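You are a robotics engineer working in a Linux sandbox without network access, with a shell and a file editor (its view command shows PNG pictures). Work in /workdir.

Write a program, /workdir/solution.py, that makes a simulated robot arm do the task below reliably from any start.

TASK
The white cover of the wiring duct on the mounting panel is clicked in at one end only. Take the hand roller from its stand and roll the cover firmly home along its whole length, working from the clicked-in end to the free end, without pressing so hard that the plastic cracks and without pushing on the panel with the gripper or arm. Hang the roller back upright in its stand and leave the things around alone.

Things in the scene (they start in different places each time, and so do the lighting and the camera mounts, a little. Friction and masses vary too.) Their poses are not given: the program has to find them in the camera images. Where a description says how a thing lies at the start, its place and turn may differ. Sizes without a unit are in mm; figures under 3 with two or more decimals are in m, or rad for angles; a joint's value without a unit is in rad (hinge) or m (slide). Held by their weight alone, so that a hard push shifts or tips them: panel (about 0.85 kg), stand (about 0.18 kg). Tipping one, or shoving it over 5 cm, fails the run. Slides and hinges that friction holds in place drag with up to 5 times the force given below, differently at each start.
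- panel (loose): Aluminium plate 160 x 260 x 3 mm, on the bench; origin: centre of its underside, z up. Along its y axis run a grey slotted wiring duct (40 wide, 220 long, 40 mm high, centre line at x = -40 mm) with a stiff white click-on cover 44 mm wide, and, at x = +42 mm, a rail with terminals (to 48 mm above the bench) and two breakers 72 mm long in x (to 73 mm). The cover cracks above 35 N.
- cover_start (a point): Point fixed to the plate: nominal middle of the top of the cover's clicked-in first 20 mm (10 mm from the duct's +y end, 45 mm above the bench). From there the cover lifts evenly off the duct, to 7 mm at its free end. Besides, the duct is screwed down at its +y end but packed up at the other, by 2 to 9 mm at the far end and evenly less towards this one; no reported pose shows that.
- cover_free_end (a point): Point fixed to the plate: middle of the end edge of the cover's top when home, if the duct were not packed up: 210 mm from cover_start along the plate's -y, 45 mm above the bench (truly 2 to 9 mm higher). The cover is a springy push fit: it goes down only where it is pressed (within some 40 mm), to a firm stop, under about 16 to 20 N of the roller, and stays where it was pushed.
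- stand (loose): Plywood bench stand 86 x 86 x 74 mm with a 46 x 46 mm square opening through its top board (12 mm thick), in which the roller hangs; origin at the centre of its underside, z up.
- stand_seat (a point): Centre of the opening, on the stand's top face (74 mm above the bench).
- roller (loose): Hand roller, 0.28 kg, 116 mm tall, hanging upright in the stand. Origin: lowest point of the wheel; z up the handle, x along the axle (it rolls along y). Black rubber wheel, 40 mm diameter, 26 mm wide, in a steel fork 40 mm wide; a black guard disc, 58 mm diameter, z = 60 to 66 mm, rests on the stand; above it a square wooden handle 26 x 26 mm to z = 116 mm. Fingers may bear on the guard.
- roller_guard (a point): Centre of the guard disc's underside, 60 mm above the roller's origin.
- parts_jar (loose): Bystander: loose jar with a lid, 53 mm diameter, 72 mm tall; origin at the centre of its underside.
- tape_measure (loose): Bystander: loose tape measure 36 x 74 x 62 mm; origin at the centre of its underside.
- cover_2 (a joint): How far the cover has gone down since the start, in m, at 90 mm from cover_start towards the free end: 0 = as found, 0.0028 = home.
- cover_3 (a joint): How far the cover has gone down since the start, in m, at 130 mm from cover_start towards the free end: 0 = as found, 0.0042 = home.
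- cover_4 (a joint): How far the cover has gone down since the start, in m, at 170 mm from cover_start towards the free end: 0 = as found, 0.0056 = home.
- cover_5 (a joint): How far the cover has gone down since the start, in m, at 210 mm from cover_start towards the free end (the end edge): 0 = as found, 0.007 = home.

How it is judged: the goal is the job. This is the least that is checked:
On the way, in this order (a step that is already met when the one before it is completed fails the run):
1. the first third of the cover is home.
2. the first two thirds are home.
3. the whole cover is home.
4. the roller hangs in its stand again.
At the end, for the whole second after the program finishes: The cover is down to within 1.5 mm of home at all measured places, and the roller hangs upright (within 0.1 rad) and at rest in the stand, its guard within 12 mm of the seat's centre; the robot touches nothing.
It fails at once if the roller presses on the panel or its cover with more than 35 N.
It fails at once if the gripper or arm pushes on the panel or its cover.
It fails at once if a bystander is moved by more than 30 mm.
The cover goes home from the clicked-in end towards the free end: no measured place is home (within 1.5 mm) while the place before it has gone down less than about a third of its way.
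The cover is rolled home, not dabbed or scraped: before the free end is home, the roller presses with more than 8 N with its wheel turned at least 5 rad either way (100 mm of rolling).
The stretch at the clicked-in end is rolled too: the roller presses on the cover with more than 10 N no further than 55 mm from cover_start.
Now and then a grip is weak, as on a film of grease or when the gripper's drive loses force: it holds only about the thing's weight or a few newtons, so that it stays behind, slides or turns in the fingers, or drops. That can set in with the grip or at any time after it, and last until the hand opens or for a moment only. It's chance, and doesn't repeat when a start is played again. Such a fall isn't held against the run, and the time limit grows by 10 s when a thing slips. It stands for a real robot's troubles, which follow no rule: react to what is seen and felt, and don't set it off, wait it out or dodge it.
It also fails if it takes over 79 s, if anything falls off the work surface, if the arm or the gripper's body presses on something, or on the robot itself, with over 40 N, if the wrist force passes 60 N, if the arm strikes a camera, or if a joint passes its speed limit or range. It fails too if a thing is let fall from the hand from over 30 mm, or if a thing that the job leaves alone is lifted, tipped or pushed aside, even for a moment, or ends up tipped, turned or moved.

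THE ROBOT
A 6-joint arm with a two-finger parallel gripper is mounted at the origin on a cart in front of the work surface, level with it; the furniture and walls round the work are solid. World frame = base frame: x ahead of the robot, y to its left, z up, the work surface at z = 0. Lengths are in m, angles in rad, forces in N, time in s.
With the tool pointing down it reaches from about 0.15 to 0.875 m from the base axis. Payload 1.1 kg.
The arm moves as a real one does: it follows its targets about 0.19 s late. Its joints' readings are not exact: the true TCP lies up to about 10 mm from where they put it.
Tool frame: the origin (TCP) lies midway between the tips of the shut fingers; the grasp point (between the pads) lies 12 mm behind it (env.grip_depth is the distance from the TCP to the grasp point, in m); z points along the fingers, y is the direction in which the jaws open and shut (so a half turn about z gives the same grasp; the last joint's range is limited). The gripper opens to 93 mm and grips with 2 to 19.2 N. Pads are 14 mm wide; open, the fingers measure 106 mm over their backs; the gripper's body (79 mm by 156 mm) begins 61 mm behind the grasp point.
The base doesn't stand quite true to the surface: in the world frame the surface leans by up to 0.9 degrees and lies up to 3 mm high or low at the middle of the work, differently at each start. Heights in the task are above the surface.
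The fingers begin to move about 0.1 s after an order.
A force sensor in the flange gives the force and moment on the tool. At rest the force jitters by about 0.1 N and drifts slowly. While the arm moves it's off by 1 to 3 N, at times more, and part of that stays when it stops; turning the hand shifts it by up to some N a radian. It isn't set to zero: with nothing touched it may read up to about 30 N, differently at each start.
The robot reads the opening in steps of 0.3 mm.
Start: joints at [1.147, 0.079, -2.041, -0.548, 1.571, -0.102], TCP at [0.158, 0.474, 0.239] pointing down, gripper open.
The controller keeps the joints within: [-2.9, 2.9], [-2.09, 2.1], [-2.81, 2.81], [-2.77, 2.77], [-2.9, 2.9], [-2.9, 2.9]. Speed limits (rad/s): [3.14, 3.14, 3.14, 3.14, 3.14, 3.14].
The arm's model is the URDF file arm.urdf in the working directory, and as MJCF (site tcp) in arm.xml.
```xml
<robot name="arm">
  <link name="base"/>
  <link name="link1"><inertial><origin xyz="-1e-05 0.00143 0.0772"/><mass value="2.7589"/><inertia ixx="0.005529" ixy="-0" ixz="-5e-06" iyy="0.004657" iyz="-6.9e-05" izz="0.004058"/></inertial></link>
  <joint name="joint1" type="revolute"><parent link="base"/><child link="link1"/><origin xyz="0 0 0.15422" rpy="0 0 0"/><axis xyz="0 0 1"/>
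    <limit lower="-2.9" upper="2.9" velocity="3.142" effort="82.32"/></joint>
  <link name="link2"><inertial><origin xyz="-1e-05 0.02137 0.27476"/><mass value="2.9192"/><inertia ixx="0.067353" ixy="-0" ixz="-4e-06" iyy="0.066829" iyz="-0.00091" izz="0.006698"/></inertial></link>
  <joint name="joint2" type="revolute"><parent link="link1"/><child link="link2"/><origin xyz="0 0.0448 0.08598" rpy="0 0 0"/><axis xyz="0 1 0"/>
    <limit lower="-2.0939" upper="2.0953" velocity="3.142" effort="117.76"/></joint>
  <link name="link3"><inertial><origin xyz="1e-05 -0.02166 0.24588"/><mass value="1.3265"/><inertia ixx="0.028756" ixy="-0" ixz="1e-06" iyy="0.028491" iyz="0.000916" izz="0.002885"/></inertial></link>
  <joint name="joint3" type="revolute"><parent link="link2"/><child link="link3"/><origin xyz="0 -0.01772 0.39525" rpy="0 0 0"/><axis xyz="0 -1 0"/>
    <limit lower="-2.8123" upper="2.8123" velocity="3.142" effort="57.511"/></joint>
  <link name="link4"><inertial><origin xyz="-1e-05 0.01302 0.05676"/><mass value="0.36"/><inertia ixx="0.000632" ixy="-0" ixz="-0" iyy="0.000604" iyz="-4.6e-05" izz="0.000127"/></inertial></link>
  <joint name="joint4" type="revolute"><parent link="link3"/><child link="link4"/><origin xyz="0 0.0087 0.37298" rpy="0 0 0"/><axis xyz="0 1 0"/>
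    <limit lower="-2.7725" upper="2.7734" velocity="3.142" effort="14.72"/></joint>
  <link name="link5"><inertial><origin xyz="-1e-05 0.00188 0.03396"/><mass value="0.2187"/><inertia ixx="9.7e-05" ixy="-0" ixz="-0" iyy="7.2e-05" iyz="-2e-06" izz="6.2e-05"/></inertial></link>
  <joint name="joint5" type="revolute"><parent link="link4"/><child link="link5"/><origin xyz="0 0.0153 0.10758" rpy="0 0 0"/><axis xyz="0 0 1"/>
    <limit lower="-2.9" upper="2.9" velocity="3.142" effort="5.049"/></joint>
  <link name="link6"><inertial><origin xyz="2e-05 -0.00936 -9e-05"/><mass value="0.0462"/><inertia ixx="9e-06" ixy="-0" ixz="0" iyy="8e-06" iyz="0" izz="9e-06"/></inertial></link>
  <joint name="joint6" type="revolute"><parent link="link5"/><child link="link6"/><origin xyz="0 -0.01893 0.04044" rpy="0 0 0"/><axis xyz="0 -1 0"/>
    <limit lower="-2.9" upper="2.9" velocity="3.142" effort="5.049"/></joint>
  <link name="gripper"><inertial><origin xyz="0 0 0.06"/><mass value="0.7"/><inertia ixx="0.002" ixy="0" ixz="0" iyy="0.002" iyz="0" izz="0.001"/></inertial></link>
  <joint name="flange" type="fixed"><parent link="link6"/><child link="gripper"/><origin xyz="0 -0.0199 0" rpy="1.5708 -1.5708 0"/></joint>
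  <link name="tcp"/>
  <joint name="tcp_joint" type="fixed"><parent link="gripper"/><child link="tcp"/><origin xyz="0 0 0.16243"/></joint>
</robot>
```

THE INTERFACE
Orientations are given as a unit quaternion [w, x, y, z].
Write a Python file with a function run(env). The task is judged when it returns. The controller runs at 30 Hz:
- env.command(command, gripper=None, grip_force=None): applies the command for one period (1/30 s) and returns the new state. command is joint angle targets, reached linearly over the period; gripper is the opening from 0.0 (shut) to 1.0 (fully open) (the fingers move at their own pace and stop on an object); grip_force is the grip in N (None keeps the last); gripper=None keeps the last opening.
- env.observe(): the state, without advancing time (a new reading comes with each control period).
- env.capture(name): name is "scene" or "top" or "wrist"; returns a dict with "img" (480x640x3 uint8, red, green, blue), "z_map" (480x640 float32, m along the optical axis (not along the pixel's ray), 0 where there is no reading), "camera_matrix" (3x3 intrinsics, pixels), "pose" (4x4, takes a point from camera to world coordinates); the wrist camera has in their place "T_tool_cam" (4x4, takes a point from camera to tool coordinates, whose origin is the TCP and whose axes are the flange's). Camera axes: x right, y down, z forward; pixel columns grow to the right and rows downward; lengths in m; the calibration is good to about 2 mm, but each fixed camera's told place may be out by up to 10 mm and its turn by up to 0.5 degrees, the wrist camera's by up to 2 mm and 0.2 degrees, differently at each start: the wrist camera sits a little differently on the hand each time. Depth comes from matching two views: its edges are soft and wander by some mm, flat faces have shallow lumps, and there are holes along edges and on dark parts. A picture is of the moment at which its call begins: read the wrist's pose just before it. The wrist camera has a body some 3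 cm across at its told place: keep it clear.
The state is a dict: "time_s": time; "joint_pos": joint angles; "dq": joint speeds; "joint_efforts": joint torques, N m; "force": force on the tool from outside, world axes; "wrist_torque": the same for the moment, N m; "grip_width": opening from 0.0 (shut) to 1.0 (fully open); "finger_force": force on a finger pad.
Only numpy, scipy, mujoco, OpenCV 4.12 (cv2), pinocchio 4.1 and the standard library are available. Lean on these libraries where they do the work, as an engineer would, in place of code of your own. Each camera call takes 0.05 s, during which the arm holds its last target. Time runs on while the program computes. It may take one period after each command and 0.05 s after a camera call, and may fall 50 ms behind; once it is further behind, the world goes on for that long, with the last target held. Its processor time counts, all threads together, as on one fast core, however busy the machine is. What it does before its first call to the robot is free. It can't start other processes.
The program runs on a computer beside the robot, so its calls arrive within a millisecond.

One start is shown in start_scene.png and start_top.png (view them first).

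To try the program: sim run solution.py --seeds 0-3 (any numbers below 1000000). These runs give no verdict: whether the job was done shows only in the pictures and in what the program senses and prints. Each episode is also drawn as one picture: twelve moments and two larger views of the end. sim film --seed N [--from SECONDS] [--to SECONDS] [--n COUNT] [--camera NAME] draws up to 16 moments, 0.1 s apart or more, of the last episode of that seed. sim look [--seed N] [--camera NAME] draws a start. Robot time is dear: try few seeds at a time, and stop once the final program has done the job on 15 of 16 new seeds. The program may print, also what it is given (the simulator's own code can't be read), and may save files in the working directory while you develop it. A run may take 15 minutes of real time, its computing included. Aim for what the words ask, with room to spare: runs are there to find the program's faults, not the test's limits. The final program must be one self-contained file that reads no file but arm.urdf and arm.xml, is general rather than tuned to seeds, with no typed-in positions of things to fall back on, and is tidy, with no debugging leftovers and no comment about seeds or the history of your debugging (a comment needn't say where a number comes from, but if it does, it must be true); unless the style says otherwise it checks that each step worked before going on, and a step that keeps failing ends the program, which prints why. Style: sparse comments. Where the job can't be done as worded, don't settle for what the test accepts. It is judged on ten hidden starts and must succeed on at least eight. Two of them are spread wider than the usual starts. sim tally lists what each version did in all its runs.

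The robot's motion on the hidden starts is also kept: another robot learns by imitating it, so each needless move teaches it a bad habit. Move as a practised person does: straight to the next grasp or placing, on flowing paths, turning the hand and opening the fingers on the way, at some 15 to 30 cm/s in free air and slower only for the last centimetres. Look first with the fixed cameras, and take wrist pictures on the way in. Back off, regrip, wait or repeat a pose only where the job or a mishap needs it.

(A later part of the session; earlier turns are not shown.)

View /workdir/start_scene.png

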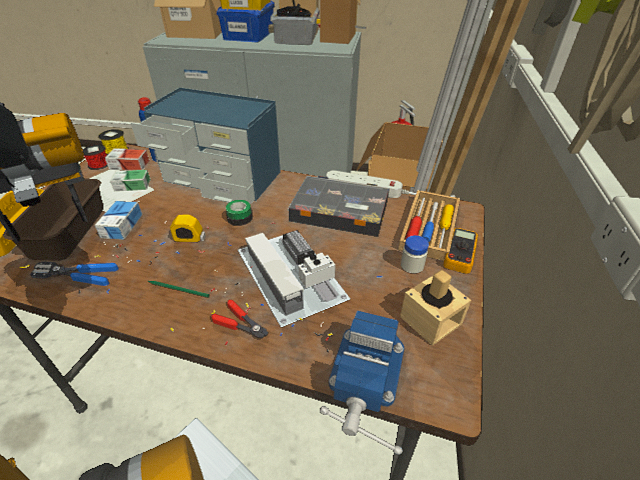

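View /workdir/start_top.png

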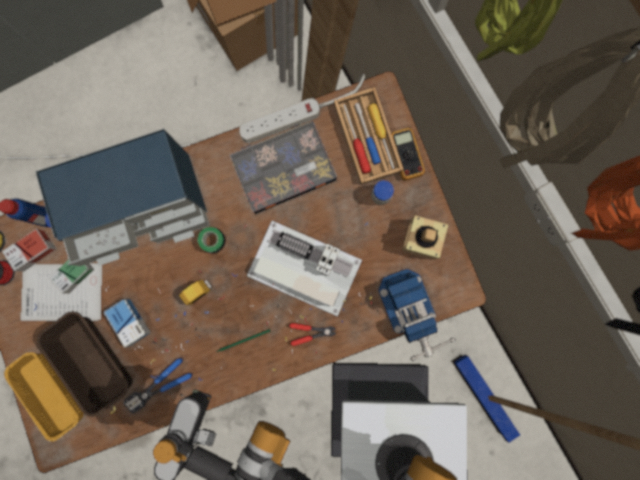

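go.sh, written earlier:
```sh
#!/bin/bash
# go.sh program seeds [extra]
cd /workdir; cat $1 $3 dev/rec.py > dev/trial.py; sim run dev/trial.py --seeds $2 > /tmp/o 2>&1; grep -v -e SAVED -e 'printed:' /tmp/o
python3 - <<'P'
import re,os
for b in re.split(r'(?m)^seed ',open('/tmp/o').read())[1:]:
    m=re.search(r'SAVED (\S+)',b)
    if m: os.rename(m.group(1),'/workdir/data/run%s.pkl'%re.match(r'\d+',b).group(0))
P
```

```bash
cd /workdir && cat -n solution.py | sed -n 1,420p
```

```bash
cd /workdir && cat -n solution.py | sed -n 420,900p
```

```bash
cd /workdir && cat dev/go.sh dev/dbg.py dev/inj.py dev/verb.py dev/show.py; ls dev data
```

```text
     1	"""Roll the wiring duct's cover home with the hand roller, then hang the roller back."""
     2	from itertools import product
     3	
     4	import cv2
     5	import mujoco
     6	import numpy as np
     7	from scipy.optimize import least_squares
     8	from scipy.spatial.transform import Rotation
     9	
    10	cv2.setNumThreads(1)
    11	
    12	DT = 1 / 30
    13	UP = np.array([0.0, 0.0, 1.0])
    14	FLIP = np.diag([1.0, -1.0, -1.0])
    15	TRIES = 4
    16	
    17	JAW_SPAN = 0.093
    18	FIRM_GRIP, WEAK_GRIP, LOOSE_GRIP = 19.2, 13.0, 3.5
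    19	JOINT_STIFFNESS = np.array([1150.0, 1600.0, 800.0, 370.0, 180.0, 140.0])
    20	
    21	STAND_SIDE, STAND_TOP = 0.086, 0.074
    22	GUARD_RADIUS, GUARD_THICK, GUARD_TOP = 0.029, 0.006, 0.066
    23	HANDLE_SIDE, HANDLE_LENGTH = 0.026, 0.05
    24	SEAT = STAND_TOP + GUARD_THICK
    25	PLATE_SIZE, PLATE_TOP = (0.16, 0.26), 0.003
    26	COVER_START, COVER_LENGTH, COVER_LIFT = np.array([-0.04, 0.10, 0.045]), 0.21, 0.007
    27	COVER_PLACES = np.array([0.04, 0.08, 0.12, 0.16, 0.198])
    28	
    29	PRESS, ROLL_SPEED = 25.0, 0.05
    30	
    31	CELL = 0.005
    32	GRID_ORIGIN, GRID_SHAPE = np.array([0.1, -0.7]), (160, 290)
    33	
    34	
    35	class StepFailed(Exception):
    36	    pass
    37	
    38	
    39	class Dropped(Exception):
    40	    pass
    41	
    42	
    43	def wrap(angle, period):
    44	    return (angle + period / 2) % period - period / 2
    45	
    46	
    47	def unit(v):
    48	    return v / np.linalg.norm(v)
    49	
    50	
    51	def rotvec(R):
    52	    return Rotation.from_matrix(R).as_rotvec()
    53	
    54	
    55	def turned(r):
    56	    return Rotation.from_rotvec(r).as_matrix()
    57	
    58	
    59	def transform(p, R):
    60	    T = np.eye(4)
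    61	    T[:3, :3], T[:3, 3] = R, p
    62	    return T
    63	
    64	
    65	def box(x, y, w, l, cx=0.0, cy=0.0):
    66	    return (abs(x - cx) < w / 2) & (abs(y - cy) < l / 2)
    67	
    68	
    69	class Placement:
    70	    """A thing's frame on the bench plane z = plane . (x, y, 1)."""
    71	
    72	    def __init__(self, xy, yaw, plane):
    73	        self.xy, self.yaw, self.plane = xy, yaw, plane
    74	        z = unit(np.r_[-plane[:2], 1.0])
    75	        y = unit(np.cross(z, [np.cos(yaw), np.sin(yaw), 0.0]))
    76	        self.R = np.column_stack([np.cross(y, z), y, z])
    77	        self.origin = np.r_[xy, xy @ plane[:2] + plane[2]]
    78	
    79	    def point(self, local):
    80	        return self.origin + np.asarray(local) @ self.R.T
    81	
    82	    def local(self, points):
    83	        return (points - self.origin) @ self.R
    84	
    85	    def moved(self, dx=0.0, dy=0.0, dyaw=0.0, dz=0.0):
    86	        return Placement(self.point([dx, dy, 0])[:2], self.yaw + dyaw, self.plane + dz * UP)
    87	
    88	
    89	# ---------------------------------------------------------------- seeing
    90	
    91	
    92	class View:
    93	    def __init__(self, shot, pose):
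    94	        self.shot, self.pose = shot, pose
    95	        self.focal, self.centre = np.diag(shot["camera_matrix"])[:2], shot["camera_matrix"][:2, 2]
    96	
    97	    def cloud(self, step):
    98	        z = self.shot["z_map"][::step, ::step]
    99	        v, u = np.nonzero(z > 0)
   100	        rays = np.column_stack([(np.column_stack([u, v]) * step - self.centre) / self.focal, np.ones(len(u))])
   101	        return rays * z[v, u, None] @ self.pose[:3, :3].T + self.pose[:3, 3]
   102	
   103	    def colours(self, step):
   104	        return self.shot["img"][::step, ::step][self.shot["z_map"][::step, ::step] > 0].astype(float)
   105	
   106	    def sample(self, points):
   107	        """For a 2-d array of points: colour, and how far behind them the seen surface lies."""
   108	        c = (points - self.pose[:3, 3]) @ self.pose[:3, :3]
   109	        uv = (c[..., :2] / c[..., 2:] * self.focal + self.centre).astype(np.float32)
   110	        colour = cv2.remap(self.shot["img"], uv, None, cv2.INTER_LINEAR, borderMode=cv2.BORDER_REPLICATE)
   111	        depth = cv2.remap(self.shot["z_map"], uv, None, cv2.INTER_NEAREST, borderValue=1e-3)
   112	        return colour.astype(np.float32), np.where(depth > 0, depth - c[..., 2], np.nan)
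   113	
   114	
   115	def bench_plane(points):
   116	    reach = np.hypot(points[:, 0], points[:, 1])
   117	    points = points[(abs(points[:, 2]) < 0.035) & (reach > 0.3) & (reach < 0.9)]
   118	    if len(points) < 100:
   119	        raise StepFailed("the bench is not in view")
   120	    A = np.column_stack([points[:, :2], np.ones(len(points))])
   121	    plane = np.median(points[:, 2]) * UP
   122	    for tolerance in (0.015, 0.008, 0.005, 0.003):
   123	        near = abs(A @ plane - points[:, 2]) < tolerance
   124	        plane = np.linalg.lstsq(A[near], points[near, 2], rcond=None)[0]
   125	    return plane
   126	
   127	
   128	def height_above(plane, points):
   129	    return points[:, 2] - points[:, :2] @ plane[:2] - plane[2]
   130	
   131	
   132	def cells(xy):
   133	    return tuple(np.clip(np.round((xy - GRID_ORIGIN) / CELL), 0, np.array(GRID_SHAPE) - 1).astype(int).T)
   134	
   135	
   136	def bench_map(points, values):
   137	    """Mean of the values in each grid cell; empty cells take their neighbours'."""
   138	    index = np.ravel_multi_index(cells(points[:, :2]), GRID_SHAPE)
   139	    total, count = (np.bincount(index, w, np.prod(GRID_SHAPE)).reshape(GRID_SHAPE).astype(np.float32)
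   140	                    for w in (values, None))
   141	    around = cv2.blur(total, (3, 3)) / np.maximum(cv2.blur(count, (3, 3)), 1e-3)
   142	    return np.where(count > 0, total / np.maximum(count, 1), around)
   143	
   144	
   145	def panel_relief(x, y):
   146	    duct = 0.048 * box(x, y, 0.044, 0.22, -0.04)
   147	    terminals = 0.042 * box(x, y, 0.045, 0.09, 0.042, 0.045)
   148	    breakers = 0.062 * box(x, y, 0.072, 0.036, 0.042, -0.048)
   149	    return PLATE_TOP + duct + terminals + breakers, box(x, y, *PLATE_SIZE)
   150	
   151	
   152	def stand_relief(x, y):
   153	    handle = HANDLE_LENGTH * box(x, y, HANDLE_SIDE, HANDLE_SIDE)
   154	    return STAND_TOP * box(x, y, STAND_SIDE, STAND_SIDE) + handle, box(x, y, 0.116, 0.116)
   155	
   156	
   157	def match_relief(heights, allowed, plane, relief, radius, yaws):
   158	    half = int(radius / CELL)
   159	    x, y = np.mgrid[-half:half + 1, -half:half + 1] * CELL
   160	    fits = []
   161	    for yaw in yaws:
   162	        shape, mask = relief(x * np.cos(yaw) + y * np.sin(yaw), y * np.cos(yaw) - x * np.sin(yaw))
   163	        shape = cv2.GaussianBlur(shape.astype(np.float32), (3, 3), 0)
   164	        errors = cv2.matchTemplate(heights, shape, cv2.TM_SQDIFF, mask=mask.astype(np.float32))
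   165	        error, _, (j, i), _ = cv2.minMaxLoc(errors + 1e3 * ~allowed[half:-half, half:-half])
   166	        fits.append((error / mask.sum(), i + half, j + half, yaw))
   167	    error, i, j, yaw = min(fits)
   168	    return Placement(GRID_ORIGIN + np.array([i, j]) * CELL, yaw, plane), np.sqrt(error)
   169	
   170	
   171	def rectangle(w, l, z, step):
   172	    points, normals = [], []
   173	    for nx, ny, half, span in ((1, 0, w / 2, l), (-1, 0, w / 2, l), (0, 1, l / 2, w), (0, -1, l / 2, w)):
   174	        for t in np.linspace(-0.45, 0.45, int(span / step)) * span:
   175	            points.append((nx * half - ny * t, ny * half + nx * t, z))
   176	            normals.append((nx, ny, 0.0))
   177	    return np.array(points), np.array(normals)
   178	
   179	
   180	def circle(radius, z):
   181	    a = np.linspace(0, 2 * np.pi, 48, endpoint=False)
   182	    normals = np.column_stack([np.cos(a), np.sin(a), 0 * a])
   183	    return radius * normals + z * UP, normals
   184	
   185	
   186	PLATE_EDGE = rectangle(*PLATE_SIZE, PLATE_TOP, 0.01)
   187	PLATE_EDGE_CLEAR_OF_DUCT = tuple(a[PLATE_EDGE[0][:, 0] > -0.015] for a in PLATE_EDGE)
   188	STAND_EDGE = rectangle(STAND_SIDE, STAND_SIDE, STAND_TOP, 0.005)
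   189	GUARD_EDGE = circle(GUARD_RADIUS, SEAT - 0.001)
   190	HANDLE_FOOT = (np.array([(HANDLE_SIDE / 2, y, SEAT) for y in np.linspace(-0.008, 0.008, 33)]),
   191	               np.tile([1.0, 0.0, 0.0], (33, 1)))
   192	
   193	
   194	def edge_strength(view, place, outline, offsets, sign):
   195	    points, normals = outline
   196	    colour, behind = view.sample(place.point(points[:, None] + offsets[:, None] * normals[:, None]))
   197	    level = np.log(colour + 12)
   198	    strength = np.zeros(level.shape[:2], np.float32)
   199	    strength[:, 1:-1] = np.maximum(sign * (level[:, :-2] - level[:, 2:]), 0).mean(2)
   200	    visible = cv2.dilate((behind < -0.022).astype(np.uint8), np.ones((1, 7), np.uint8)) == 0
   201	    # An edge counts only if the surface just inside it does not lie far below the outline.
   202	    strength[:, 8:] *= ~(behind[:, :-8] > 0.02)
   203	    return cv2.GaussianBlur(strength, (5, 1), 0) * visible, visible
   204	
   205	
   206	def fit_outline(view, place, outline, reach, turn, res, sign=1):
   207	    """Slide and turn an outline onto the picture's edges (sign 1: brighter inside).
   208	
   209	    Returns the new placement and the share of the visible outline that found an edge."""
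   210	    points, normals = outline
   211	    A = np.column_stack([normals[:, :2], np.cross(points, normals)[:, 2]])
   212	    rows, lever = np.arange(len(A)), abs(A[:, 2]).max()
   213	
   214	    half = int((1.42 * reach + turn * lever) / res) + 9
   215	    strength, _ = edge_strength(view, place, outline, np.arange(-half, half + 1) * res, sign)
   216	    votes = cv2.GaussianBlur(np.minimum(strength / 0.06, 1), (5, 1), 0)
   217	    slides = np.arange(-reach, reach, 2 * res)
   218	    count = int(turn * lever / (3 * res))
   219	    turns = np.arange(-count, count + 1) * turn / max(count, 1)
   220	    trials = np.stack(np.meshgrid(slides, slides, turns), -1).reshape(-1, 3)
   221	    index = (trials @ A.T / res + half + 0.5 + rows * votes.shape[1]).astype(np.int32)
   222	    place = place.moved(*trials[votes.ravel()[index].sum(1).argmax()])
   223	
   224	    strength, visible = edge_strength(view, place, outline, np.arange(-8, 9) * res, sign)
   225	    k = strength[:, 3:-3].argmax(1) + 3
   226	    a, b, c = strength[rows, k - 1], strength[rows, k], strength[rows, k + 1]
   227	    found = (b > 0.02) & (b >= a) & (b >= c)
   228	    miss = (k - 8 + 0.5 * (a - c) / np.minimum(a - 2 * b + c, -1e-6)) * res * found
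   229	    x = np.zeros(3)
   230	    for _ in range(6):
   231	        w = found / (1 + ((miss - A @ x) / res) ** 2)
   232	        x = np.linalg.solve(A.T @ (w[:, None] * A) + np.diag([1e-2, 1e-2, 1e-6]), A.T @ (w * miss))
   233	    agreeing = np.sum(found & (abs(miss - A @ x) < 2 * res))
   234	    return place.moved(*x), agreeing / max(visible[:, 8].sum(), 0.7 * len(A))
   235	
   236	
   237	def find_things(top, scene):
   238	    points, colours = top.cloud(1), top.colours(1)
   239	    plane = bench_plane(points[::7])
   240	    height = height_above(plane, points)
   241	    on_bench = height > -0.03
   242	    points, (red, _, blue) = points[on_bench], colours[on_bench].T
   243	    heights = bench_map(points, np.clip(height[on_bench], 0, 0.16))
   244	    warmth = cv2.blur(bench_map(points, (red - blue) / (red + blue + 20)), (13, 13))
   245	    wooden = (warmth > 0.04) & (cv2.dilate(heights, np.ones((5, 5), np.uint8)) > SEAT + 0.02)
   246	
   247	    panel, panel_error = match_relief(heights, heights < 0.08, plane, panel_relief, 0.155,
   248	                                      np.radians(np.arange(-180, 180, 6)))
   249	    stand, stand_error = match_relief(heights, wooden, plane, stand_relief, 0.085, np.radians(np.arange(-45, 45, 15)))
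   250	    if panel_error > 0.016 or stand_error > 0.028:
   251	        raise StepFailed("the top camera does not find the panel and the stand")
   252	    panel, _ = fit_outline(top, panel, PLATE_EDGE, 0.012, 0.1, 0.001)
   253	    stand, _ = max((fit_outline(top, stand.moved(dyaw=turn), STAND_EDGE, 0.014, 0.15, 0.001)
   254	                    for turn in (0, -0.26, 0.26, -0.52, 0.52, 0.78)), key=lambda fit: fit[1])
   255	    return heights, panel, along_axle(scene, stand)
   256	
   257	
   258	def along_axle(scene, stand):
   259	    """Turn the stand's frame so that its closed sides, which face the axle's ends, are at +-x."""
   260	    seen = Placement(stand.xy, stand.yaw, bench_plane(scene.cloud(5)))
   261	    seen, _ = fit_outline(scene, seen, STAND_EDGE, 0.024, 0.0, 0.001)
   262	    y, z = np.mgrid[-0.018:0.018:9j, 0.025:0.05:7j]
   263	    side = np.dstack([np.full_like(y, STAND_SIDE / 2), y, z])
   264	    sight = unit(scene.pose[:3, 3] - seen.origin)
   265	    vote = 0.0
   266	    for quarter in range(4):
   267	        face = seen.moved(dyaw=quarter * np.pi / 2)
   268	        _, behind = scene.sample(face.point(side))
   269	        closed = np.sum(abs(behind) < 0.014) - np.sum(behind > 0.02)
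   270	        vote += (-1) ** quarter * closed * max(face.R[:, 0] @ sight, 0)
   271	    return Placement(stand.xy, wrap(stand.yaw + (vote < 0) * np.pi / 2, np.pi), stand.plane)
   272	
   273	
   274	def cover_heights(points, panel):
   275	    """Height of the cover above the bench at COVER_PLACES (nan where hidden)."""
   276	    x, y, z = panel.local(points).T
   277	    on_top = (abs(x - COVER_START[0]) < 0.016) & (z > 0.038) & (z < 0.068)
   278	    along, z = COVER_START[1] - y[on_top], z[on_top]
   279	    patches = [z[abs(along - place) < 0.007] for place in COVER_PLACES]
   280	    flat = [len(p) > 15 and np.ptp(np.percentile(p, [20, 80])) < 0.002 for p in patches]
   281	    return np.array([np.median(p) if ok else np.nan for p, ok in zip(patches, flat)])
   282	
   283	
   284	def hanging_offset(view, stand):
   285	    """Where the roller hangs in the stand's opening (x, y), or None if it does not."""
   286	    x, y, z = stand.local(view.cloud(2)).T
   287	    top = box(x, y, 0.07, 0.07) & (abs(z - SEAT - HANDLE_LENGTH) < 0.0025)
   288	    if top.sum() < 30:
   289	        return None
   290	    rough = np.median([x[top], y[top]], axis=1)
   291	    guard, support = fit_outline(view, stand.moved(*rough), GUARD_EDGE, 0.006, 0, 0.0005, -1)
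   292	    return stand.local(guard.origin)[:2] if support > 0.4 else rough
   293	
   294	
   295	def stand_raised(view, stand):
   296	    x, y, z = stand.local(view.cloud(3)).T
   297	    front = box(x, y, 0.008, 0.07, 0.036) & (abs(z - STAND_TOP) < 0.03)
   298	    sides = box(x, abs(y), 0.06, 0.006, 0, 0.037) & (abs(z - STAND_TOP) < 0.03)
   299	    return any(part.sum() > 10 and np.median(z[part]) > STAND_TOP + 0.003 for part in (front, sides))
   300	
   301	
   302	def profile_distance(pose, xz):
   303	    """Distance to the side profile (handle top, handle face, guard top) posed at x, z, tilt."""
   304	    tilt = pose[..., 2, None]
   305	    dx, dz = xz[:, 0] - pose[..., 0, None], xz[:, 1] - pose[..., 1, None]
   306	    x, z = np.cos(tilt) * dx - np.sin(tilt) * dz, np.sin(tilt) * dx + np.cos(tilt) * dz
   307	    half = HANDLE_SIDE / 2
   308	    return np.minimum.reduce([np.hypot(x - np.clip(x, -half, half), z - HANDLE_LENGTH),
   309	                              np.hypot(x - half, z - np.clip(z, 0, HANDLE_LENGTH)),
   310	                              np.hypot(x - np.clip(x, half, GUARD_RADIUS), z)])
   311	
   312	
   313	class Hold:
   314	    """The roller's pose in the tool frame, from a wrist picture and the twists seen earlier in this grip."""
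   315	
   316	    def __init__(self, view, twists):
   317	        self.shot, camera = view.shot, view.shot["T_tool_cam"]
   318	        points = View(view.shot, camera).cloud(2) @ FLIP
   319	        points = points[box(points[:, 0], points[:, 1], 0.11, 0.014) & (abs(points[:, 2] - 0.005) < 0.055)]
   320	        if len(points) < 60:
   321	            raise Dropped
   322	        xz = points[np.linspace(0, len(points) - 1, 150).astype(int), ::2]
   323	        pose = np.zeros(3)
   324	        if np.percentile(profile_distance(pose, xz), 70) > 0.004:
   325	            trials = np.mgrid[-0.032:0.033:0.004, -0.044:0.005:0.004, -0.9:0.91:0.1].reshape(3, -1).T
   326	            pose = trials[np.minimum(profile_distance(trials, xz[::4]), 0.006).sum(1).argmin()]
   327	        for scale in (0.003, 0.0007):
   328	            pose = least_squares(profile_distance, pose, args=(xz,), loss="cauchy", f_scale=scale,
   329	                                 x_scale=[1, 1, 30], max_nfev=12).x
   330	        self.clear = np.mean(profile_distance(pose, xz) < 0.0015) > 0.55
   331	        self.offset, self.slide, self.tilt = pose[0], -pose[1], pose[2]
   332	        self.R = FLIP @ turned([0, self.tilt, 0])
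   333	        self.origin = FLIP @ [pose[0], 0, pose[1]] - GUARD_TOP * self.R[:, 2]
   334	
   335	        view = View(view.shot, np.linalg.inv(transform(self.origin, self.R)) @ camera)
   336	        seated = Placement(np.zeros(2), 0.0, (GUARD_TOP - SEAT) * UP)
   337	        guard, support = fit_outline(view, seated, GUARD_EDGE, 0.004, 0, 0.0005, -1)
   338	        side = guard.xy[1] if support > 0.35 else 0.0
   339	        self.origin = self.origin + side * self.R[:, 1]
   340	
   341	        # Friction can jam the handle a few degrees askew between the pads.
   342	        offsets = np.arange(-12, 13) * 0.00025
   343	        strength, _ = edge_strength(view, seated.moved(dy=side), HANDLE_FOOT, offsets, 1)
   344	        weight = np.maximum(strength - 0.4 * strength.max(1, keepdims=True), 0) + 1e-9
   345	        line = np.polyfit(HANDLE_FOOT[0][:, 1], weight @ offsets / weight.sum(1), 1)
   346	        self.twists = twists + [-line[0]] if abs(line[0]) < 0.12 else twists
   347	        self.R = self.R @ turned(np.median(self.twists or [0.0]) * UP)
   348	
   349	    def crosswise(self):
   350	        """Whether the bit of wheel seen past the guard fits better with the axle along the jaws."""
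   351	        points = View(self.shot, np.linalg.inv(transform(self.origin, self.R)) @ self.shot["T_tool_cam"]).cloud(1)
   352	        x, y, z = points.T
   353	        points = points[box(x, y, 0.024, 0.044, 0.014) & (z > 0.006) & (z < 0.04)]
   354	        straight, across = (np.minimum(abs(roller_distances(p)[1]), 0.004).sum() for p in (points, points[:, [1, 0, 2]]))
   355	        return len(points) > 100 and straight > 1.3 * across
   356	
   357	    def tool_pose(self, wheel, R):
   358	        """Tool pose that puts the wheel's lowest point at `wheel` with the roller turned to R."""
   359	        return wheel - R @ self.R.T @ self.origin, R @ self.R.T
   360	
   361	
   362	def roller_distances(points):
   363	    """Distances from points in the roller's frame to its handle and to its other parts."""
   364	    def solid(*excess):
   365	        excess = np.array(excess)
   366	        return np.linalg.norm(np.maximum(excess, 0), axis=0) + np.minimum(excess.max(0), 0)
   367	
   368	    x, y, z = points.T
   369	    radial, half = np.hypot(x, y), HANDLE_SIDE / 2
   370	    handle = solid(abs(x) - half, abs(y) - half, abs(z - GUARD_TOP - HANDLE_LENGTH / 2) - HANDLE_LENGTH / 2)
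   371	    guard = solid(radial - GUARD_RADIUS, abs(z - GUARD_TOP + GUARD_THICK / 2) - GUARD_THICK / 2)
   372	    wheel = solid(np.hypot(y, z - 0.02) - 0.02, abs(x) - 0.013)
   373	    fork = solid(abs(x) - 0.018, abs(y) - 0.007, abs(z - 0.031) - 0.017)
   374	    stem = solid(radial - 0.006, abs(z - 0.054) - 0.006)
   375	    return handle, np.minimum.reduce([guard, wheel, fork, stem])
   376	
   377	
   378	def fit_loose_roller(points):
   379	    """Pose (origin, R) of the roller in the densest clump of points, or None."""
   380	    if len(points) < 80:
   381	        return None
   382	    some = points[::1 + len(points) // 300]
   383	    crowd = np.linalg.norm(some[:, None] - some, axis=2) < 0.05
   384	    points = points[np.linalg.norm(points - some[crowd.sum(1).argmax()], axis=1) < 0.1]
   385	    points = points[::1 + len(points) // 300]
   386	    middle = points.mean(0)
   387	    length = np.linalg.svd(points - middle, full_matrices=False)[2][0]
   388	
   389	    def distances(pose):
   390	        return roller_distances((points - pose[:3]) @ turned(pose[3:]))
   391	
   392	    fits = []
   393	    for axis in (length, -length):
   394	        upright = Rotation.align_vectors([axis], [UP])[0].as_matrix()
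   395	        for spin in np.arange(4) * np.pi / 4:
   396	            pose = np.r_[middle - 0.01 * UP - 0.055 * axis, rotvec(upright @ turned(spin * UP))]
   397	            for scale in (0.008, 0.0015):
   398	                fit = least_squares(lambda p: np.minimum(*distances(p)), pose, loss="cauchy", f_scale=scale,
   399	                                    x_scale=[1] * 3 + [30] * 3, max_nfev=25)
   400	                pose = fit.x
   401	            fits.append(fit)
   402	    best = min(fits, key=lambda f: f.cost).x
   403	    on_handle, on_rest = (np.mean(abs(d) < 0.003) for d in distances(best))
   404	    return (best[:3], turned(best[3:])) if on_handle > 0.06 and on_handle + on_rest > 0.55 else None
   405	
   406	
   407	def handle_grasp(origin, R, points, facing):
   408	    """Tool pose and opening for pinching a fallen roller's handle clear of everything else, or None."""
   409	    others = points[np.linalg.norm(points - origin, axis=1) < 0.3]
   410	    others = others[np.minimum(*roller_distances((others - origin) @ R)) > 0.006]
   411	    across = np.cross(UP, R[:, 2]) if abs(R[2, 2]) < 0.9 else R[:, 1] * [1, 1, 0]
   412	    across = unit(across) * np.sign(np.cross(across, -UP) @ facing)
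   413	    for opening, depth, lean, along in product((0.044, 0.034), (0.007, 0.002), (0, 0.3, -0.3, 0.55, -0.55), (0.1, 0.088)):
   414	        tool = np.column_stack([np.cross(across, -UP), across, -UP]) @ turned([0, lean, 0])
   415	        p = origin + along * R[:, 2] + depth * tool[:, 2]
   416	        x, y, z = ((others - p) @ tool).T
   417	        fingers = box(x, y, 0.018, opening + 0.016) & (abs(y) > 0.015) & (z < 0.002)
   418	        knuckles = box(x, y, 0.036, opening + 0.06) & (z < -0.04)
   419	        body = box(x, y, 0.09, 0.166) & (z < -0.066)
   420	        camera = box(x, y, 0.05, 0.06, 0.082, 0.018) & (z < -0.115)
```

```text
   420	        camera = box(x, y, 0.05, 0.06, 0.082, 0.018) & (z < -0.115)
   421	        if tool[:, 2] @ R[:, 2] < 0.6 and np.sum(fingers | knuckles | body | camera) < 8:
   422	            return p, tool, opening
   423	    return None
   424	
   425	
   426	# ---------------------------------------------------------------- moving
   427	
   428	
   429	def ease(u, ramp):
   430	    """Share of a move done at time share u: cosine ramps either side of a steady speed."""
   431	    u = min(max(u, 0.0), 1.0)
   432	    if u > 0.5:
   433	        return 1 - ease(1 - u, ramp)
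   434	    if u < ramp:
   435	        return (u - ramp / np.pi * np.sin(np.pi * u / ramp)) / (2 - 2 * ramp)
   436	    return (u - ramp / 2) / (1 - ramp)
   437	
   438	
   439	class Arm:
   440	    """Tool motion as a sum of smooth strokes; overlapping them rounds the corners."""
   441	
   442	    def __init__(self, env):
   443	        self.env = env
   444	        self.model = mujoco.MjModel.from_xml_path("arm.xml")
   445	        self.data = mujoco.MjData(self.model)
   446	        self.state = env.observe()
   447	        self.q = self.state["joint_pos"].copy()
   448	        self.p, self.R = self.forward(self.q)
   449	        self.strokes = []
   450	        self.clock = self.owed = 0.0
   451	        self.opening, self.grip = JAW_SPAN, FIRM_GRIP
   452	        self.holding, self.weak_ticks = False, 0
   453	        self.load = np.zeros(6)
   454	        self.forces = [self.state["force"]]
   455	
   456	    def forward(self, q):
   457	        self.data.qpos[:] = q
   458	        mujoco.mj_kinematics(self.model, self.data)
   459	        return self.data.site_xpos[0].copy(), self.data.site_xmat[0].reshape(3, 3).copy()
   460	
   461	    def jacobian(self, q):
   462	        J = np.zeros((6, 6))
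   463	        self.forward(q)
   464	        mujoco.mj_comPos(self.model, self.data)
   465	        mujoco.mj_jacSite(self.model, self.data, J[:3], J[3:], 0)
   466	        return J
   467	
   468	    def inverse(self, p, R):
   469	        q = self.q
   470	        for _ in range(20):
   471	            p_now, R_now = self.forward(q)
   472	            error = np.r_[p - p_now, rotvec(R @ R_now.T)]
   473	            if abs(error).max() < 1e-5:
   474	                return q
   475	            J = self.jacobian(q)
   476	            q = q + np.clip(np.linalg.solve(J.T @ J + 1e-5 * np.eye(6), J.T @ error), -0.4, 0.4)
   477	            q = np.clip(q, *(self.model.jnt_range * 0.98).T)
   478	        raise StepFailed("a pose is out of the arm's reach")
   479	
   480	    def tool(self):
   481	        return self.forward(self.state["joint_pos"])
   482	
   483	    def force(self, ticks):
   484	        return np.mean(self.forces[-ticks:], axis=0)
   485	
   486	    def width(self):
   487	        return self.state["grip_width"] * JAW_SPAN
   488	
   489	    def grip_weak(self):
   490	        return self.weak_ticks >= 3
   491	
   492	    def target(self, when):
   493	        p, R = self.p, self.R
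   494	        for shift, turn, start, duration, ramp in self.strokes:
   495	            share = ease((when - start) / duration, ramp)
   496	            p, R = p + share * shift, turned(share * turn) @ R
   497	        return p, R
   498	
   499	    def goal(self):
   500	        return self.target(np.inf)
   501	
   502	    def remaining(self):
   503	        return max([start + duration - self.clock for _, _, start, duration, _ in self.strokes] + [0.0])
   504	
   505	    def stroke(self, p=None, R=None, speed=0.26, ramp=0.45, overlap=np.inf, duration=None):
   506	        """Add a move to (p, R) that begins `overlap` seconds before the moves so far end."""
   507	        p_end, R_end = self.goal()
   508	        shift = np.zeros(3) if p is None else p - p_end
   509	        turn = np.zeros(3) if R is None else rotvec(R @ R_end.T)
   510	        if duration is None:
   511	            duration = max(np.linalg.norm(shift) / speed, np.linalg.norm(turn) / 1.2, ramp) + ramp
   512	        start = self.clock + max(self.remaining() - overlap, 0.0)
   513	        self.strokes.append((shift, turn, start, duration, min(ramp / duration, 0.5)))
   514	
   515	    def halt(self):
   516	        self.p, self.R = self.target(self.clock)
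   517	        self.strokes = []
   518	
   519	    def tick(self, lead=0.0):
   520	        # Time lost to a picture is made up just before and after it, so the pace stays even.
   521	        extra = max(lead, min(self.owed, DT / 4))
   522	        self.clock += DT + extra
   523	        if self.remaining() == 0:
   524	            self.halt()
   525	        self.q = self.q + np.clip(self.inverse(*self.target(self.clock)) - self.q, -2.5 * DT, 2.5 * DT)
   526	        # The joints give under the expected load; aiming past that keeps the tool square.
   527	        give = self.jacobian(self.q).T @ self.load / JOINT_STIFFNESS
   528	        before = self.state["time_s"]
   529	        self.state = self.env.command(self.q - give, self.opening / JAW_SPAN, self.grip)
   530	        self.owed = np.clip(self.owed - extra + self.state["time_s"] - before - DT, -DT, 0.06)
   531	        self.forces.append(self.state["force"])
   532	        self.weak_ticks = self.weak_ticks + 1 if self.state["finger_force"] < WEAK_GRIP else 0
   533	        if self.holding and self.width() < 0.7 * HANDLE_SIDE:
   534	            raise Dropped
   535	
   536	    def run(self, leave=0.0):
   537	        while self.remaining() > leave:
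   538	            self.tick()
   539	
   540	    def wait(self, seconds):
   541	        for _ in range(round(seconds / DT)):
   542	            self.tick()
   543	
   544	    def feel(self, limit, zero, leave=None):
   545	        """Run the strokes until something pushes up by `limit`; then stop there and return True."""
   546	        if leave is None:
   547	            self.stroke(duration=0.25, overlap=0)
   548	        while self.remaining() > (leave or 0):
   549	            self.tick()
   550	            if (self.force(2) - zero)[2] > limit:
   551	                self.halt()
   552	                self.p = np.r_[self.p[:2], self.tool()[0][2]]
   553	                return True
   554	        return False
   555	
   556	    def look(self, camera="wrist"):
   557	        if self.remaining() > 0.1:
   558	            self.tick(lead=DT / 2)
   559	        tool = transform(*self.forward(self.env.observe()["joint_pos"]))
   560	        shot = self.env.capture(camera)
   561	        return View(shot, tool @ shot["T_tool_cam"] if camera == "wrist" else shot["pose"])
   562	
   563	
   564	# ---------------------------------------------------------------- the job
   565	
   566	
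   567	class Job:
   568	    def __init__(self, env):
   569	        self.arm = Arm(env)
   570	        self.heights, self.panel, self.stand = find_things(self.arm.look("top"), self.arm.look("scene"))
   571	        self.mapped_panel = self.panel
   572	        self.heights[np.linalg.norm(self.cell_centres() - self.stand.xy, axis=2) < 0.035] = STAND_TOP
   573	        self.hold = self.hung_at = None
   574	        self.twists, self.crosswise = [], False
   575	        self.zero = None
   576	        self.home = None
   577	        self.cover = np.full(len(COVER_PLACES), np.nan)
   578	        self.passed = np.zeros(len(COVER_PLACES), bool)
   579	
   580	    def run(self):
   581	        lost = False
   582	        for _ in range(TRIES):
   583	            try:
   584	                if lost:
   585	                    self.retrieve_roller()
   586	                    lost = False
   587	                if not self.done():
   588	                    self.take_roller()
   589	                    self.roll_cover()
   590	                    self.hang_roller()
   591	                if self.done():
   592	                    return
   593	            except Dropped:
   594	                print("The roller slipped out of the hand.")
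   595	                lost = True
   596	        raise StepFailed("the roller does not stay in its stand" if self.cover_home() else "the cover is not home")
   597	
   598	    def done(self):
   599	        return self.cover_home() and self.hung_at is not None and np.linalg.norm(self.hung_at) < 0.009
   600	
   601	    @staticmethod
   602	    def cell_centres():
   603	        return GRID_ORIGIN + np.moveaxis(np.indices(GRID_SHAPE), 0, -1) * CELL
   604	
   605	    def carrying_height(self, a, b):
   606	        way, offsets = b[:2] - a[:2], self.cell_centres() - a[:2]
   607	        share = np.clip(offsets @ way / (way @ way + 1e-9), 0, 1)
   608	        near = np.linalg.norm(offsets - share[..., None] * way, axis=2) < 0.05
   609	        return np.max(self.heights[near], initial=STAND_TOP) + 0.022
   610	
   611	    def wheel(self):
   612	        p, R = self.arm.tool()
   613	        return p + R @ self.hold.origin
   614	
   615	    def cover_home(self):
   616	        """The wheel has passed every place, most have been seen since, and none stands proud."""
   617	        return (self.passed.all() and np.isfinite(self.cover).sum() >= 3
   618	                and not np.any(self.cover > self.home(COVER_PLACES) + 0.001))
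   619	
   620	    def mark_passed(self, passed):
   621	        self.cover[passed & ~self.passed] = np.nan
   622	        self.passed = passed
   623	
   624	    def see_stand(self, view, reach):
   625	        points = view.cloud(4)
   626	        stand = Placement(self.stand.xy, self.stand.yaw, bench_plane(points))
   627	        stand, support = fit_outline(view, stand, STAND_EDGE, reach, 0.12, 0.0005)
   628	        x, y, z = stand.local(points).T
   629	        board = box(x, y, 0.076, 0.076) & (np.hypot(x, y) > 0.033) & (abs(z - STAND_TOP) < 0.005)
   630	        if support < 0.42 or board.sum() < 20:
   631	            return False
   632	        self.stand = stand.moved(dz=np.median(z[board]) - STAND_TOP)
   633	        return True
   634	
   635	    def see_panel(self, view, reach):
   636	        points = view.cloud(2)
   637	        panel = Placement(self.panel.xy, self.panel.yaw, bench_plane(points[::7]))
   638	        fitted, support = fit_outline(view, panel, PLATE_EDGE_CLEAR_OF_DUCT, reach, 0.05, 0.0007)
   639	        if support > 0.55:
   640	            self.panel = panel = fitted
   641	        self.cover = np.fmin(self.cover, cover_heights(points, panel))
   642	        return support > 0.55
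   643	
   644	    def insist(self, see, view, reach, name):
   645	        """Use the picture taken on the way; if it fails, stop and search a wider area."""
   646	        if not see(view, reach):
   647	            self.arm.run()
   648	            view = self.arm.look()
   649	            if not see(view, 0.035):
   650	                raise StepFailed(f"the wrist camera does not find the {name}")
   651	        return view
   652	
   653	    def look_with_roller(self):
   654	        view = self.arm.look()
   655	        self.hold = Hold(view, self.twists)
   656	        self.twists = self.hold.twists
   657	        return view
   658	
   659	    def move_wheel(self, place, local, **timing):
   660	        self.arm.stroke(*self.hold.tool_pose(place.point(local), place.R), **timing)
   661	
   662	    def head_for(self, place, xy):
   663	        """Start carrying the roller to above a spot, rising first if need be."""
   664	        p, R = self.arm.goal()
   665	        wheel = p + R @ self.hold.origin
   666	        level = self.carrying_height(wheel, place.point(np.r_[xy, 0]))
   667	        lack = level - place.local(wheel)[2]
   668	        if lack > 0.008:
   669	            self.arm.stroke(p + lack * UP, speed=0.15)
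   670	        self.move_wheel(place, np.r_[xy, level], overlap=0.45)
   671	        return level
   672	
   673	    def creep(self, depth, limit):
   674	        """Close the last few millimetres slowly, until the touch is felt."""
   675	        arm = self.arm
   676	        arm.stroke(arm.goal()[0] - depth * UP, speed=0.013, ramp=0.2, overlap=0.2)
   677	        arm.wait(0.35)
   678	        self.zero = arm.force(6)
   679	        return arm.feel(limit, self.zero)
   680	
   681	    def close_hand(self):
   682	        arm = self.arm
   683	        arm.opening, arm.grip = 0.0, FIRM_GRIP
   684	        arm.wait(0.3)
   685	        arm.holding, self.twists = True, []
   686	
   687	    def renew_grip(self):
   688	        """With the roller supported, slide the fingers down onto the guard, open a little and shut again."""
   689	        print("Weak grip: gripping again.")
   690	        arm = self.arm
   691	        for grip in (FIRM_GRIP, LOOSE_GRIP):
   692	            self.look_with_roller()
   693	            if grip == LOOSE_GRIP and self.hold.slide < 0.003:
   694	                break
   695	            arm.grip = grip
   696	            arm.stroke(arm.goal()[0] - (max(self.hold.slide, 0) + 0.01) * UP, speed=0.02, ramp=0.2)
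   697	            arm.wait(0.15)
   698	            if not arm.feel(11.0, self.zero):
   699	                raise StepFailed("the fingers do not find the guard")
   700	        arm.opening = HANDLE_SIDE + 0.01
   701	        arm.wait(0.3)
   702	        self.close_hand()
   703	
   704	    def lift_roller(self, rise, safe_spot):
   705	        """Start lifting; unless the roller, and only it, comes along, go down at safe_spot and mend that."""
   706	        arm = self.arm
   707	        for _ in range(TRIES):
   708	            base, hooked = arm.tool()[0][2], False
   709	            if not arm.grip_weak():
   710	                arm.stroke(arm.goal()[0] + rise * self.stand.R[:, 2], speed=0.15, ramp=0.55)
   711	                while arm.tool()[0][2] < base + 0.008 and arm.remaining() > 0 and not arm.grip_weak():
   712	                    arm.tick()
   713	                hooked = stand_raised(self.look_with_roller(), self.stand)
   714	                if self.hold.slide < 0.005 and not (arm.grip_weak() or hooked):
   715	                    return
   716	            arm.halt()
   717	            arm.stroke(np.r_[safe_spot[:2], base], speed=0.04, ramp=0.25)
   718	            arm.feel(12.0, self.zero)
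   719	            if hooked:
   720	                print("The fork caught under the stand's top: centring it.")
   721	                self.see_stand(self.look_with_roller(), 0.02)
   722	                self.centre_in_stand(self.stand.local(self.wheel())[:2])
   723	            else:
   724	                self.renew_grip()
   725	            safe_spot = arm.goal()[0]
   726	        raise StepFailed("the roller cannot be lifted")
   727	
   728	    def centre_in_stand(self, offset):
   729	        """Shift the gripped roller to the middle of the opening, or its fork would hook the stand."""
   730	        arm = self.arm
   731	        far = np.linalg.norm(offset) > 0.0035
   732	        if far:
   733	            arm.stroke(arm.goal()[0] + 0.002 * UP, duration=0.3)
   734	        arm.stroke(arm.goal()[0] - self.stand.R[:, :2] @ offset, duration=0.6 if far else 0.3, overlap=0)
   735	        if far:
   736	            arm.run()
   737	
   738	    def take_roller(self):
   739	        if self.crosswise:
   740	            self.stand = Placement(self.stand.xy, wrap(self.stand.yaw + np.pi / 2, np.pi), self.stand.plane)
   741	            self.crosswise = False
   742	        if not any(self.reach_onto_guard() for _ in range(TRIES)):
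   743	            raise StepFailed("the fingers do not come down on the guard")
   744	        self.close_hand()
   745	        self.centre_in_stand(self.hung_at)
   746	        self.hung_at = None
   747	        level = self.carrying_height(self.stand.origin, self.panel.point(COVER_START))
   748	        self.lift_roller(level + GUARD_TOP - SEAT, self.arm.goal()[0])
   749	
   750	    def reach_onto_guard(self):
   751	        """Bring the fingers down either side of the handle; True if their tips then rest on the guard."""
   752	        arm = self.arm
   753	        above = (SEAT + 0.095) * UP
   754	        arm.opening = 0.055
   755	        arm.stroke(self.stand.point(above), self.stand.R @ FLIP, speed=0.28, ramp=0.6)
   756	        arm.run(leave=0.4)
   757	        self.insist(self.see_stand, arm.look(), 0.03, "stand")
   758	        arm.stroke(self.stand.point(above), self.stand.R @ FLIP, duration=0.5)
   759	        arm.stroke(self.stand.point((SEAT + 0.005) * UP), speed=0.15, ramp=0.55, overlap=0.45)
   760	        arm.run(leave=0.75)
   761	        if not self.see_roller_hang(arm.look(), 0.014):
   762	            raise Dropped
   763	        arm.stroke(self.stand.point(np.r_[self.hung_at, SEAT + 0.005]), self.stand.R @ FLIP, duration=0.45)
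   764	        if arm.feel(8.0, arm.force(8), leave=0.3):
   765	            return False
   766	        arm.opening = HANDLE_SIDE + 0.009
   767	        return self.creep(0.014, 2.5)
   768	
   769	    def roll_cover(self):
   770	        """Roll until the cover is seen home; ends with the roller on its way to the stand."""
   771	        for press in (PRESS, PRESS + 2):
   772	            if self.cover_home() or not self.land_on_cover():
   773	                self.head_for(self.stand, [0, 0])
   774	                return
   775	            self.roll_along(press)
   776	            wheel = self.wheel()
   777	            rise = self.carrying_height(wheel, self.stand.origin) - self.panel.local(wheel)[2]
   778	            self.lift_roller(rise, self.arm.goal()[0] + 0.025 * self.panel.R[:, 1])
   779	            self.head_for(self.stand, [0, 0])
   780	            self.arm.wait(0.45)
   781	            while np.isnan(self.cover).any() and self.arm.remaining() > 0.25:
   782	                self.arm.wait(0.25)
   783	                self.see_panel(self.arm.look(), 0.008)
   784	            if self.cover_home():
   785	                return
   786	            print("The cover is not yet seen home.")
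   787	
   788	    def land_on_cover(self):
   789	        """Set the wheel on the clicked-in end; False if the roller must first be taken anew."""
   790	        arm = self.arm
   791	        start = COVER_START + [0, -0.004, 0]
   792	        level = self.head_for(self.panel, start[:2])
   793	        arm.run(leave=0.5)
   794	        view = self.look_with_roller()
   795	        hold = self.hold
   796	        if not hold.clear or abs(hold.tilt) > 0.15 or abs(hold.offset) > 0.008:
   797	            print("The roller has turned in the fingers.")
   798	            return False
   799	        if hold.crosswise():
   800	            print("The roller is held crosswise.")
   801	            self.crosswise = True
   802	            return False
   803	        self.insist(self.see_panel, view, 0.028, "panel")
   804	        self.move_wheel(self.panel, np.r_[start[:2], level], duration=0.55)
   805	        self.move_wheel(self.panel, start + 0.007 * UP, speed=0.12, overlap=0.45)
   806	        arm.run(leave=0.45)
   807	        self.see_panel(self.look_with_roller(), 0.008)
   808	        if self.home is None:
   809	            self.predict_home()
   810	        self.move_wheel(self.panel, start + 0.007 * UP, duration=0.4)
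   811	        self.zero = arm.force(12)
   812	        if not (arm.feel(7.0, self.zero, leave=0.15) or self.creep(0.018, 3.0)):
   813	            raise StepFailed("the roller does not meet the cover")
   814	        lag = self.panel.local(arm.tool()[0])[2] - COVER_START[2] - GUARD_TOP
   815	        if arm.grip_weak() or max(lag, self.hold.slide) > 0.005:
   816	            self.renew_grip()
   817	            self.look_with_roller()
   818	        return True
   819	
   820	    def predict_home(self):
   821	        seen = np.isfinite(self.cover)
   822	        if seen.sum() < 3:
   823	            raise StepFailed("the cover is not in view")
   824	        lifts = COVER_LIFT * np.arange(1, len(COVER_PLACES) + 1) / len(COVER_PLACES)
   825	        self.home = np.poly1d(np.polyfit(COVER_PLACES[seen], (self.cover - lifts)[seen], 1))
   826	
   827	    def press_with(self, start, end, seconds):
   828	        """Ramp the expected upward force on the wheel."""
   829	        arm, normal = self.arm, self.panel.R[:, 2]
   830	        for u in np.linspace(0, 1, round(seconds / DT)):
   831	            push = (start + (end - start) * ease(u, 0.4)) * normal
   832	            arm.load = np.r_[push, np.cross(arm.R @ self.hold.origin, push)]
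   833	            arm.tick()
   834	
   835	    def roll_along(self, press):
   836	        """Roll to the free end's edge at a steady force, steering along the cover's middle."""
   837	        arm, hold, slope = self.arm, self.hold, self.home.coeffs[0]
   838	        self.press_with(0.2 * press, 0.92 * press, 0.43)
   839	        aim, heading = arm.p + arm.R @ hold.origin, self.panel.yaw
   840	        speed = last_error = elapsed = dwell = 0.0
   841	        next_look = 0.06
   842	        while dwell < 0.3:
   843	            side, _, normal = (arm.force(2) - self.zero) @ self.panel.R
   844	            x, y, _ = self.panel.local(self.wheel()) - COVER_START
   845	            left = COVER_LENGTH - 0.0015 + self.panel.local(aim)[1] - COVER_START[1]
   846	            short = -y < COVER_LENGTH - 0.0055 and left > -0.004
   847	            if abs(x) > 0.016 or elapsed > 15:
   848	                raise StepFailed("the wheel does not run along the cover")
   849	
   850	            wanted = np.clip(np.sqrt(2 * 0.07 * max(left, 0)), 0.004 * short, ROLL_SPEED)
   851	            speed = np.clip(wanted, speed - 0.3 * DT, speed + 0.09 * DT)
   852	            error = (press - normal) * min(elapsed / 0.4, 1)
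   853	            sink = np.clip(0.00075 * error + 0.00005 * (error - last_error) / DT, -0.03, 0.012)
   854	            last_error = error
   855	            # The wheel cannot slip sideways, so the hand yields to it and corrects by steering.
   856	            heading += 2.5 * DT * (self.panel.yaw + np.clip(-x / 0.1, -0.08, 0.08) - heading)
   857	            frame = Placement(self.panel.xy, heading, self.panel.plane).R
   858	            aim = aim + frame @ [0.0006 * side, -speed, slope * speed - sink] * DT
   859	            arm.p, arm.R = hold.tool_pose(aim, frame)
   860	            arm.tick()
   861	
   862	            if -y > next_look:
   863	                next_look += 0.055
   864	                self.mark_passed(COVER_PLACES < -y - 0.02)
   865	                self.see_panel(self.look_with_roller(), 0.007)
   866	            elapsed += DT
   867	            dwell += DT * (wanted == 0)
   868	        self.mark_passed(COVER_PLACES <= COVER_LENGTH)
   869	        # The hand leads the wheel; left there, it would push the wheel over the edge as the load goes.
   870	        lead = (aim - self.wheel()) @ frame[:, 1]
   871	        arm.stroke(arm.p - lead * frame[:, 1], duration=0.25)
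   872	        self.press_with(0.92 * press, 0.0, 0.27)
   873	
   874	    def hang_roller(self):
   875	        """Lower the roller, which is on its way to above the stand, into the opening and let go."""
   876	        arm = self.arm
   877	        hover, rest = (STAND_TOP + 0.009) * UP, (SEAT - GUARD_TOP) * UP
   878	        for _ in range(TRIES):
   879	            self.move_wheel(self.stand, hover, speed=0.1, overlap=0.45)
   880	            arm.run(leave=0.4)
   881	            self.insist(self.see_stand, self.look_with_roller(), 0.012, "stand")
   882	            self.move_wheel(self.stand, hover, duration=0.35)
   883	            self.move_wheel(self.stand, rest + 0.0005 * UP, speed=0.065, ramp=0.55, overlap=0.35)
   884	            arm.wait(0.2)
   885	            # Jaws that open while they bear on the guard drag it off centre, so the hand must not press.
   886	            if not arm.feel(5.0, arm.force(6)):
   887	                break
   888	            self.look_with_roller()
   889	            short = self.stand.local(self.wheel())[2] - rest[2]
   890	            if short < 0.003:
   891	                arm.stroke(arm.goal()[0] + 0.002 * UP, duration=0.3)
   892	                arm.wait(0.4)
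   893	                break
   894	            print("The roller caught on the stand: lifting it clear.")
   895	            arm.stroke(arm.goal()[0] + (hover[2] + 0.01 - rest[2] - short) * UP, speed=0.1)
   896	        else:
   897	            raise StepFailed("the roller does not go into the stand")
   898	        arm.holding, arm.opening = False, 0.05
   899	        arm.wait(0.13)
   900	        arm.stroke(arm.goal()[0] + 0.085 * self.stand.R[:, 2], speed=0.18)
```

```text
#!/bin/bash
# go.sh program seeds [extra]
cd /workdir; cat $1 $3 dev/rec.py > dev/trial.py; sim run dev/trial.py --seeds $2 > /tmp/o 2>&1; grep -v -e SAVED -e 'printed:' /tmp/o
python3 - <<'P'
import re,os
for b in re.split(r'(?m)^seed ',open('/tmp/o').read())[1:]:
    m=re.search(r'SAVED (\S+)',b)
    if m: os.rename(m.group(1),'/workdir/data/run%s.pkl'%re.match(r'\d+',b).group(0))
P

def _wrap(cls,name,after):
    f=getattr(cls,name)
    def g(self,*a,**k):
        r=f(self,*a,**k); after(self,r,a); return r
    setattr(cls,name,g)
_T=lambda j:'%5.2f'%j.arm.state['time_s']
if globals().get('VERB',0):
    _wrap(Job,'look_with_roller',lambda j,r,a:print(_T(j),'hold',(j.hold.origin*1e3).round(1),'tilt %.3f twist %.3f slide %.4f clear %d fork %.2f'%(j.hold.tilt,rotvec(FLIP@j.hold.R)[2],j.hold.slide,j.hold.clear,j.hold.crosswise())))
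    _wrap(Job,'see_panel',lambda j,r,a:print(_T(j),'panel',r,(j.panel.xy*1e3).round(1),'%.3f'%j.panel.yaw,None if j.home is None else ((j.cover-j.home(COVER_PLACES))*1e3).round(1)))
    _wrap(Job,'see_stand',lambda j,r,a:print(_T(j),'stand',r,(j.stand.xy*1e3).round(1),'%.3f'%j.stand.yaw))
_ra=Job.roll_along
def _roll(j,p):
    n=len(j.arm.forces);y0=j.panel.yaw;xy=j.panel.xy;fk=j.hold.crosswise()
    pw=j.press_with
    def w(a,b,s):
        if b==0:
            F=(np.array(j.arm.forces[n:])-j.zero)@j.panel.R;F=(F[1:]+F[:-1])/2
            print(_T(j),'rolled',((j.panel.local(j.wheel())-COVER_START)*1e3).round(1),'min',F[30:].min(0).round(1),'max',F.max(0).round(1),'end',F[-1].round(1),'panel moved',((j.panel.xy-xy)*1e3).round(1),'%.3f'%(j.panel.yaw-y0),'fork %.1f'%fk)
        pw(a,b,s)
    j.press_with=w;_ra(j,p);j.press_with=pw
Job.roll_along=_roll
_wrap(Job,'hang_roller',lambda j,r,a:print(_T(j),'hung',(j.hung_at*1e3).round(1),'cover',None if j.home is None else ((j.cover-j.home(COVER_PLACES))*1e3).round(1)))
_fl=fit_loose_roller
def fit_loose_roller(p):
    r=_fl(p);print('  loose',len(p),None if r is None else (r[0].round(3),r[1][:,2].round(2),r[1][:,0].round(2),np.mean(abs(np.minimum(*roller_distances((p-r[0])@r[1])))<.003).round(2)));return r

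# fault injection for testing: MODE at DELAY seconds after the first firm grip
class _Inj:
    def __init__(s,env): s.env=env;s.t0=None;s.done=False;s.st=env.observe()
    def observe(s): return s.env.observe()
    def capture(s,n): return s.env.capture(n)
    def command(s,q,g,f):
        t=s.st['time_s']
        if s.t0 is None and g==0: s.t0=t
        on=s.t0 is not None and not s.done and t>s.t0+DELAY
        if on:
            if not hasattr(s,'t1'): s.t1=t;print('INJECT',MODE,t)
            if g>0.2 or t>s.t1+LAST: s.done=True
            elif MODE=='weak': f=2.0
            else: g=0.0268/0.093 if MODE=='grease' else 0.04/0.093
        s.st=s.env.command(q,g,f)
        if on and MODE=='grease': s.st=dict(s.st,finger_force=20.0)
        return s.st
_r0=run
def run(env): _r0(_Inj(env))
VERB=1
import sys;sys.path.insert(0,'/workdir')
import pickle,numpy as np,mujoco,cv2
np.set_printoptions(precision=2,suppress=True,linewidth=170)
m=mujoco.MjModel.from_xml_path('/workdir/arm.xml');dd=mujoco.MjData(m)
def fk(q):
    dd.qpos[:]=q;mujoco.mj_kinematics(m,dd);T=np.eye(4);T[:3,3]=dd.site_xpos[0];T[:3,:3]=dd.site_xmat[0].reshape(3,3);return T
def load(s): return pickle.load(open(f'/workdir/data/run{s}.pkl','rb'))
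def sheet(ims,n=3,name='a'):
    ims=list(ims)+[ims[0]*0]*(-len(ims)%n);cv2.imwrite(f'/workdir/pics/{name}.png',np.vstack([np.hstack(ims[i:i+n]) for i in range(0,len(ims),n)]))
if __name__=='__main__':
    d=load(sys.argv[1]);a,b,k=float(sys.argv[2]),float(sys.argv[3]),int(sys.argv[4])
    L=[l for l in d['log'] if a<=l[0]['time_s']<=b];f0=L[0][0]['force'];t0=L[0][0]['wrist_torque']
    for s,q,g in L[::k]:
        p=fk(s['joint_pos'])[:3,3]*1e3;print('%.2f'%s['time_s'],p,fk(q)[:3,3]*1e3-p,s['force']-f0,s['wrist_torque']-t0,'%.1f %.1f'%(s['grip_width']*93,s['finger_force']))
data:
run0.pkl
run1.pkl
run10.pkl
run100.pkl
run101.pkl
run102.pkl
run103.pkl
run104.pkl
run105.pkl
run106.pkl
run107.pkl
run11.pkl
run110.pkl
run111.pkl
run112.pkl
run113.pkl
run114.pkl
run115.pkl
run116.pkl
run117.pkl
run12.pkl
run13.pkl
run14.pkl
run15.pkl
run16.pkl
run2.pkl
run3.pkl
run31.pkl
run34.pkl
run38.pkl
run4.pkl
run40.pkl
run5.pkl
run6.pkl
run7.pkl
run8.pkl
run9.pkl
start0.pkl
start1.pkl
start10.pkl
start11.pkl
start15.pkl
start16.pkl
start17.pkl
start18.pkl
start19.pkl
start2.pkl
start20.pkl
start21.pkl
start22.pkl
start23.pkl
start24.pkl
start25.pkl
start26.pkl
start27.pkl
start28.pkl
start29.pkl
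start3.pkl
start30.pkl
start31.pkl
start32.pkl
start33.pkl
start34.pkl
start35.pkl
start36.pkl
start37.pkl
start38.pkl
start39.pkl
start4.pkl
start40.pkl
start41.pkl
start42.pkl
start43.pkl
start44.pkl
start45.pkl
start46.pkl
start47.pkl
start48.pkl
start49.pkl
start5.pkl
start50.pkl
start6.pkl
start7.pkl
start8.pkl
start9.pkl

dev:
base.py
dbg.py
e1.py
e2.py
e3.py
e4.py
fly.py
go.sh
grab.py
inj.py
job1.py
m.py
p.py
rec.py
show.py
trial.py
u.py
v1.py
v10.py
v11.py
v12.py
v13.py
v14.py
v15.py
v1sol.py
v2.py
v3.py
v4.py
v5.py
v6.py
v7.py
v8.py
v9.py
verb.py
```

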